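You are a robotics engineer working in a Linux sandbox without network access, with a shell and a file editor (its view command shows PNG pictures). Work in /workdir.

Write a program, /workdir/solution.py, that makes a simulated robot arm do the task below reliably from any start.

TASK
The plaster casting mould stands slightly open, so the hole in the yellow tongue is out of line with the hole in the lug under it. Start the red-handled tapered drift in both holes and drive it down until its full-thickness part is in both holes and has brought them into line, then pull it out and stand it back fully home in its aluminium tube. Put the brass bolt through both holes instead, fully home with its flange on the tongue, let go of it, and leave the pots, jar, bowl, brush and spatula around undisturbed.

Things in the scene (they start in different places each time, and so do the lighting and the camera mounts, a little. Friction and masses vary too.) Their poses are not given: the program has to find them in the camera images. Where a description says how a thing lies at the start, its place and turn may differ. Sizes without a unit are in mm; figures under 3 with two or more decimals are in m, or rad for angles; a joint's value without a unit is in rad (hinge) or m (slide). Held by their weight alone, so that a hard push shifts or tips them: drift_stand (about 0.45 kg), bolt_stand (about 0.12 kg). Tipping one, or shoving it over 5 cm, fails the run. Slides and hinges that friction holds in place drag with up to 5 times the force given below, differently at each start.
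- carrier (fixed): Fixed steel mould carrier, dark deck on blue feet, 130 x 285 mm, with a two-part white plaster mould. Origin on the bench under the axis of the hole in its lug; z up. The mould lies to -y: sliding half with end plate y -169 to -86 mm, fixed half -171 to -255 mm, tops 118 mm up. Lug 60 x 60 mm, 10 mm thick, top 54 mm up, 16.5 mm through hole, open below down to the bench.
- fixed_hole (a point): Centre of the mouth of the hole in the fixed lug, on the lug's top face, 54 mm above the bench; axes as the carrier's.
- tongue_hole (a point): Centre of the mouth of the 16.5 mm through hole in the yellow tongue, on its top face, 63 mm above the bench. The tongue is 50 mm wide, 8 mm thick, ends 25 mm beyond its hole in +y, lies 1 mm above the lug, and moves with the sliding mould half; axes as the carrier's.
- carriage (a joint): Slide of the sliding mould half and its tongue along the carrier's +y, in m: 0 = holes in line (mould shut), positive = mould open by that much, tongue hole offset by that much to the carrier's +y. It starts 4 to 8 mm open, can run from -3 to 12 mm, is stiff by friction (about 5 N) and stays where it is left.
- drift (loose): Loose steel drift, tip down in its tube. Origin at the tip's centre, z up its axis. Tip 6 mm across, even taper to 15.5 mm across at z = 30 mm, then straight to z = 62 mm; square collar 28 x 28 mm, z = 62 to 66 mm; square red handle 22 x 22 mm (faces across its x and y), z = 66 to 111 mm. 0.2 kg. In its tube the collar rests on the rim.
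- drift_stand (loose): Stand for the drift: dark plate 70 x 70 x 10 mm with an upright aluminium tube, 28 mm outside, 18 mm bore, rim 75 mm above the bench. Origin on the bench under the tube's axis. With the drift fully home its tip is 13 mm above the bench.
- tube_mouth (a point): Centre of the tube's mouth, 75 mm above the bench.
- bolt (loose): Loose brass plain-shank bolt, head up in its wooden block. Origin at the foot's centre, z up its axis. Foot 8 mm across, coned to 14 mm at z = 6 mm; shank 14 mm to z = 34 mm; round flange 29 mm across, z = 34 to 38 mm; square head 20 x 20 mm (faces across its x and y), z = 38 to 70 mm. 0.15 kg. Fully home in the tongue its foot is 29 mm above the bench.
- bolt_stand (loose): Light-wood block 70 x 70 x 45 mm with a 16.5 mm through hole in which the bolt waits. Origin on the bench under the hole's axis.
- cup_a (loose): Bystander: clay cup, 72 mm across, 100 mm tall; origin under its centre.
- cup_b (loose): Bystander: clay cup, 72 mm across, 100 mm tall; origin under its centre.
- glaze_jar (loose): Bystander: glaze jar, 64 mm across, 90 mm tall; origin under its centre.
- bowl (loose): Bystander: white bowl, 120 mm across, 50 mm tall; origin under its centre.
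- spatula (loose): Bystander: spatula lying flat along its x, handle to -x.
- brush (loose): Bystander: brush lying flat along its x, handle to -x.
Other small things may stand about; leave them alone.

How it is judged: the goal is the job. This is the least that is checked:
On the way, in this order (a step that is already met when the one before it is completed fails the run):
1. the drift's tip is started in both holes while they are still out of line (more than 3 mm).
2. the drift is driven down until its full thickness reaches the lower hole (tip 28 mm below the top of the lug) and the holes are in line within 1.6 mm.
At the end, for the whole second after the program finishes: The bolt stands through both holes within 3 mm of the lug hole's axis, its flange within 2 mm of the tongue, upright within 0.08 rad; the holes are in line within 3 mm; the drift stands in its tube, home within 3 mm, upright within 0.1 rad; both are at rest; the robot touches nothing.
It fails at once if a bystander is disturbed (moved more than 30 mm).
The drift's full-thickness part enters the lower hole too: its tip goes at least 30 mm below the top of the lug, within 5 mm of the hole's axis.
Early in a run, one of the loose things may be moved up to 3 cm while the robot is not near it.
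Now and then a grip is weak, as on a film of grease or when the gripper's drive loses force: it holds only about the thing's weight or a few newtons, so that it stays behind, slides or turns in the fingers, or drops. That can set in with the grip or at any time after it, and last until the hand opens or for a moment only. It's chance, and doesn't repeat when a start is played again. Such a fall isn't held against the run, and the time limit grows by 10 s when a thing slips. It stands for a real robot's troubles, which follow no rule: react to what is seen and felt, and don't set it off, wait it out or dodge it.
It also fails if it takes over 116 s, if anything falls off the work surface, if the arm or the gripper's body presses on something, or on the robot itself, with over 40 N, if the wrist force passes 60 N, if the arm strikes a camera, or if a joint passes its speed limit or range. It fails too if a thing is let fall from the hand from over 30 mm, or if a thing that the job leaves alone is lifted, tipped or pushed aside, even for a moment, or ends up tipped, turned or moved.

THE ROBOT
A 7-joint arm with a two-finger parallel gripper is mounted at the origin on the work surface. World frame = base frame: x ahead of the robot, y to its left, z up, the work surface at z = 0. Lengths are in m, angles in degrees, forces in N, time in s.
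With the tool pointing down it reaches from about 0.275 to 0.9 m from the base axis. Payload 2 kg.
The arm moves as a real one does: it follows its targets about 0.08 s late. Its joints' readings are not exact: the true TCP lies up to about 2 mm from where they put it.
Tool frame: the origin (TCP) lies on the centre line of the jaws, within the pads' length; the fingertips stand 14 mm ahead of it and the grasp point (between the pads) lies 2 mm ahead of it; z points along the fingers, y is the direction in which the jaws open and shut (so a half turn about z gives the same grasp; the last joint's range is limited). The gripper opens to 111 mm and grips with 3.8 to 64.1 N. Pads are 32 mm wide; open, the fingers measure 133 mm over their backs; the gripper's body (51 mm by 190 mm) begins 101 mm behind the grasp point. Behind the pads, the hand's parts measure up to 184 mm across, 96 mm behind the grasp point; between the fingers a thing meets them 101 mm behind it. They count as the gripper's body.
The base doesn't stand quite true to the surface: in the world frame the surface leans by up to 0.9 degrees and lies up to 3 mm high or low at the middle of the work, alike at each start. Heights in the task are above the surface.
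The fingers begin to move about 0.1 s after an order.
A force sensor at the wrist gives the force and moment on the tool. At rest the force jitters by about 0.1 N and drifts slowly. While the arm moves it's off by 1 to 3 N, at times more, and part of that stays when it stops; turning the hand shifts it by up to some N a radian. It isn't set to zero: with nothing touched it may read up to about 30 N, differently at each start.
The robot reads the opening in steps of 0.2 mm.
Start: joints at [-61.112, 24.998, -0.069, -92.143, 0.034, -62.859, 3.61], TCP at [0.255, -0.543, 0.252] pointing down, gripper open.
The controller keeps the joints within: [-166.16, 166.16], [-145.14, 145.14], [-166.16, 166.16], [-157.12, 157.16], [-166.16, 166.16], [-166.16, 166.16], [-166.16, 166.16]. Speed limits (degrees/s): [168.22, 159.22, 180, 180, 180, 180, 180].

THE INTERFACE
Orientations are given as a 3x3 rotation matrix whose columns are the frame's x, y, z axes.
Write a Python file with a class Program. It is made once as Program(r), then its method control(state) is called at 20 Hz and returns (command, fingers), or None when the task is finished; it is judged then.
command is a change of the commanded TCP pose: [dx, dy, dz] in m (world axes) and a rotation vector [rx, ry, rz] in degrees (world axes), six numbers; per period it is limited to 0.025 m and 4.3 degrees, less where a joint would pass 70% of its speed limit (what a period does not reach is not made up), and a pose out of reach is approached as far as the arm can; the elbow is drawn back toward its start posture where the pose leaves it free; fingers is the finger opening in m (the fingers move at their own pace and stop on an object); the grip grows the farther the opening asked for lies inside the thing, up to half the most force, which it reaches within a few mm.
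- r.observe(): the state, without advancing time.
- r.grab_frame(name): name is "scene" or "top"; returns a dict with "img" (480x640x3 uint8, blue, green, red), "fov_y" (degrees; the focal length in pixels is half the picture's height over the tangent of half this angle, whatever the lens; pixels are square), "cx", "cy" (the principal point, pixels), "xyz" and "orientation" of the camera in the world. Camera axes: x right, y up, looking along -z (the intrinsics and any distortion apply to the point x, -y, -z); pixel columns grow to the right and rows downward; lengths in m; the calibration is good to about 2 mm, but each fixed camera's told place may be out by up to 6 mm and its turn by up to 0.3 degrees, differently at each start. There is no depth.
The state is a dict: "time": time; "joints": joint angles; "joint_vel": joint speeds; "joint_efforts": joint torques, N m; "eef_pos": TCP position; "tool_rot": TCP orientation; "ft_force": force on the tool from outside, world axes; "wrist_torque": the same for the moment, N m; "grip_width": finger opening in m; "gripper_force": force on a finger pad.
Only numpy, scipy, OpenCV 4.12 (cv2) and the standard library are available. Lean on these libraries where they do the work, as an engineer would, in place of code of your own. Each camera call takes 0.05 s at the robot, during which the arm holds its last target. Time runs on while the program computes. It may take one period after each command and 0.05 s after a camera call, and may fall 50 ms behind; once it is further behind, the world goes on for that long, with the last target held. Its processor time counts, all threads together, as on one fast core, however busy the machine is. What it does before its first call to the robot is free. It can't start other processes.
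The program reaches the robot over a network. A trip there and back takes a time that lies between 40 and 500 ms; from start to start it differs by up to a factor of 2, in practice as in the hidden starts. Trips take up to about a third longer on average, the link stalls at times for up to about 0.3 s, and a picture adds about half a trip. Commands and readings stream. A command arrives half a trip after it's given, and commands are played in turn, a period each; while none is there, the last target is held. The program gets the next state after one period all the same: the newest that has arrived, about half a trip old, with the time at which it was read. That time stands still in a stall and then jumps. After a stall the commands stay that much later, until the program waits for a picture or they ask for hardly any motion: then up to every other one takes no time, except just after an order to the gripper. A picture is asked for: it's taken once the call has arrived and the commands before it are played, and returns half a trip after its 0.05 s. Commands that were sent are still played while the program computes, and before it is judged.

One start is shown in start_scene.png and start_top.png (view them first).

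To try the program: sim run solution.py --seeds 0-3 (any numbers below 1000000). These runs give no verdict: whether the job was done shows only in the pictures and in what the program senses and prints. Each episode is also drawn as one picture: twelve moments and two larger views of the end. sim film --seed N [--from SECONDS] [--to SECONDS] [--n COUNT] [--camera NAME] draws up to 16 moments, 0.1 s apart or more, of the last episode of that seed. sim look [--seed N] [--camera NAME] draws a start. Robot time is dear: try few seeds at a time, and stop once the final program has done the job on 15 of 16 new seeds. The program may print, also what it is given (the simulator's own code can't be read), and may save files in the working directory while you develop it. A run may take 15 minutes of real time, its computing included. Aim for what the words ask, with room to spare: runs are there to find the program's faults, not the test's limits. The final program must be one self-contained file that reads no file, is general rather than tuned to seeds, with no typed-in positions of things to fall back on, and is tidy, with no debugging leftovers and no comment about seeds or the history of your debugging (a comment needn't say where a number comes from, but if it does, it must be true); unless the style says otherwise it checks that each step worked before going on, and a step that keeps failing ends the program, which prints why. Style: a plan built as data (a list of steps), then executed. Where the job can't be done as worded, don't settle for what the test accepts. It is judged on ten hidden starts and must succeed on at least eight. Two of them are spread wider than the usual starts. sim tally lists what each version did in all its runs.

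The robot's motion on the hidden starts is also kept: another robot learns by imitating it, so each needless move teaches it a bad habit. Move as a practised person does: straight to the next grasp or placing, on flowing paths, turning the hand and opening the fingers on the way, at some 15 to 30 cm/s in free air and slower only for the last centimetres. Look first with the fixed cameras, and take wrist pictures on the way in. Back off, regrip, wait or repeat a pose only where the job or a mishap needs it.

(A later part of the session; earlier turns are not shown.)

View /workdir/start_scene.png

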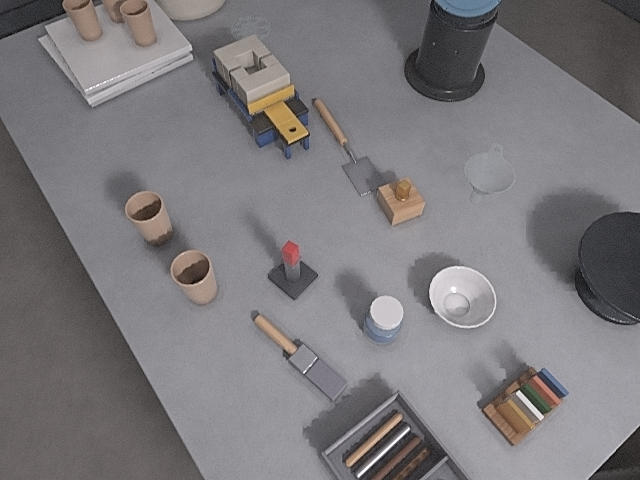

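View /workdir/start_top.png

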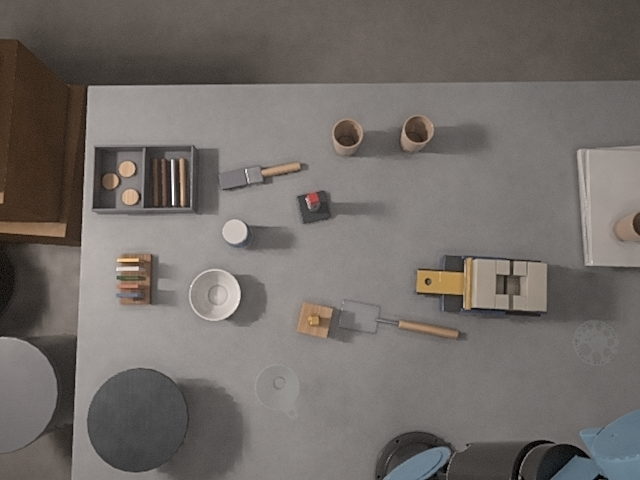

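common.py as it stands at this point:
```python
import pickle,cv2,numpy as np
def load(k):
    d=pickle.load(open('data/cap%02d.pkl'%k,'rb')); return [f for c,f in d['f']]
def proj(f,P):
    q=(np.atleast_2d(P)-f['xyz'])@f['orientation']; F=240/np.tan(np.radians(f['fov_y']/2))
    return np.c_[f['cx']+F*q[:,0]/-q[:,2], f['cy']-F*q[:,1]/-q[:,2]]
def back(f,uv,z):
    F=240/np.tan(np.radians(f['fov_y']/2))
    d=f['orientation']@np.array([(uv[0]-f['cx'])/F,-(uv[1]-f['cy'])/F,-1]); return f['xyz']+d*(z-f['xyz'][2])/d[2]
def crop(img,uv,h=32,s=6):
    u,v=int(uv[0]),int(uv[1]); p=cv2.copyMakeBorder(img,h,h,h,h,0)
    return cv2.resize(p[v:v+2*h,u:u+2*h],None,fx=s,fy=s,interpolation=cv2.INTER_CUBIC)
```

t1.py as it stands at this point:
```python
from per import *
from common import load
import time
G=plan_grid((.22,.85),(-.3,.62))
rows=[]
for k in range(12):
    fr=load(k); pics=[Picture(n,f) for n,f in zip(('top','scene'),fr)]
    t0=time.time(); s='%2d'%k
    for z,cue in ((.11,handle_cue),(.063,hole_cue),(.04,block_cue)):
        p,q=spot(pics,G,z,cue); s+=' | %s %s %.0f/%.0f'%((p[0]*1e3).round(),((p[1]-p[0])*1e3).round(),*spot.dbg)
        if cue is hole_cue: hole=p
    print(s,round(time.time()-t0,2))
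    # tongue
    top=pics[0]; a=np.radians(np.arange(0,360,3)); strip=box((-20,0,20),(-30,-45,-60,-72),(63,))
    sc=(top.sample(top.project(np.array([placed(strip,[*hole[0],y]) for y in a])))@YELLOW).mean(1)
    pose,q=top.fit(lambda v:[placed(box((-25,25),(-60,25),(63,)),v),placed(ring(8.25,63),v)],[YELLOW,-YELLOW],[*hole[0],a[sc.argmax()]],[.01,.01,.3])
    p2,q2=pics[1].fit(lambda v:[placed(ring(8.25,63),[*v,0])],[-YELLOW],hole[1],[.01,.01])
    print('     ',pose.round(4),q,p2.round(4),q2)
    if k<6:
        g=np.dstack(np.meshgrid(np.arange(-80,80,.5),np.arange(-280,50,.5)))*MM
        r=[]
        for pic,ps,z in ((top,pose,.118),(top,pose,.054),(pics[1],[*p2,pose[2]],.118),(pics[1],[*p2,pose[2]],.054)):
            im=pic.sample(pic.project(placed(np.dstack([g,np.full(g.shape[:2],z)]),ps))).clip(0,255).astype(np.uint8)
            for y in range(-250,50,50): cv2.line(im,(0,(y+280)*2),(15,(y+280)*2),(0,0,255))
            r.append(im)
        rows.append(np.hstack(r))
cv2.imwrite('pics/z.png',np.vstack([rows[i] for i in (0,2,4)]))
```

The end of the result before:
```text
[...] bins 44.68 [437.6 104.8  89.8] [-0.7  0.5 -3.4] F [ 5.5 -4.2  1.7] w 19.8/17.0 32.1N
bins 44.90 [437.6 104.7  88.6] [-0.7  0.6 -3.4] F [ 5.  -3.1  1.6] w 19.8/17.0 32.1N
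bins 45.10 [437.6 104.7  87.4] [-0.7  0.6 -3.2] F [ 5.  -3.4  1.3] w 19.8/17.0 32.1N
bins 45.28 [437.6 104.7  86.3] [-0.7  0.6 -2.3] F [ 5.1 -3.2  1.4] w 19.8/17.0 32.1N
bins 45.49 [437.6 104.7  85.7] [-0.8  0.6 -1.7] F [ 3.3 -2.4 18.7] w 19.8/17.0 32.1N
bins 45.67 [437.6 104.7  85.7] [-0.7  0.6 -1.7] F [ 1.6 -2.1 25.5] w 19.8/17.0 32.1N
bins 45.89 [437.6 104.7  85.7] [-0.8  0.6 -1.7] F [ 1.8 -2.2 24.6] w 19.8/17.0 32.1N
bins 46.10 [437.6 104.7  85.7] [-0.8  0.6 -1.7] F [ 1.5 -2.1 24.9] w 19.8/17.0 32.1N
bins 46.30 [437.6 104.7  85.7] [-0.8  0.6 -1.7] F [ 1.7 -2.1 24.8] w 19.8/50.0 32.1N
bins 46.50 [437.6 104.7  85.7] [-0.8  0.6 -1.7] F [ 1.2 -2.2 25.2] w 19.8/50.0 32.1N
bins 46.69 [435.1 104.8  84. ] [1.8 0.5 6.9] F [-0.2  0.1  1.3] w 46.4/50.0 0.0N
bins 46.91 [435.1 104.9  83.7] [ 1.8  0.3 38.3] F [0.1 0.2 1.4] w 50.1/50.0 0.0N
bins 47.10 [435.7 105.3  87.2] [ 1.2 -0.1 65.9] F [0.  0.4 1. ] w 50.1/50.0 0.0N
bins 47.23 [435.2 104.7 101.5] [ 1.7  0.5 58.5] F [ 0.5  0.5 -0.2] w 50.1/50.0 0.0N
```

View /workdir/pics/film_15_0.png

```bash
cd /workdir; cat > vp.py <<'E'
import sys
from common import *
exec(open('part1.py').read())
log,pics=pickle.load(open(sys.argv[1],'rb'))
ims=[]
for tag,n,f,tcp,rot in pics[2:]:
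    p=Picture(n,f); im=crop(f['img'],p.project(tcp-[0,0,.02]),53,6); cv2.putText(im,tag,(5,25),0,.8,(0,255,255),2); ims.append(im)
while len(ims)%3: ims.append(ims[0]*0)
cv2.imwrite('pics/z.png',np.vstack([np.hstack(ims[i:i+3]) for i in range(0,len(ims),3)]))
E
python3 vp.py data/ex3_0.pkl
```

View /workdir/pics/z.png

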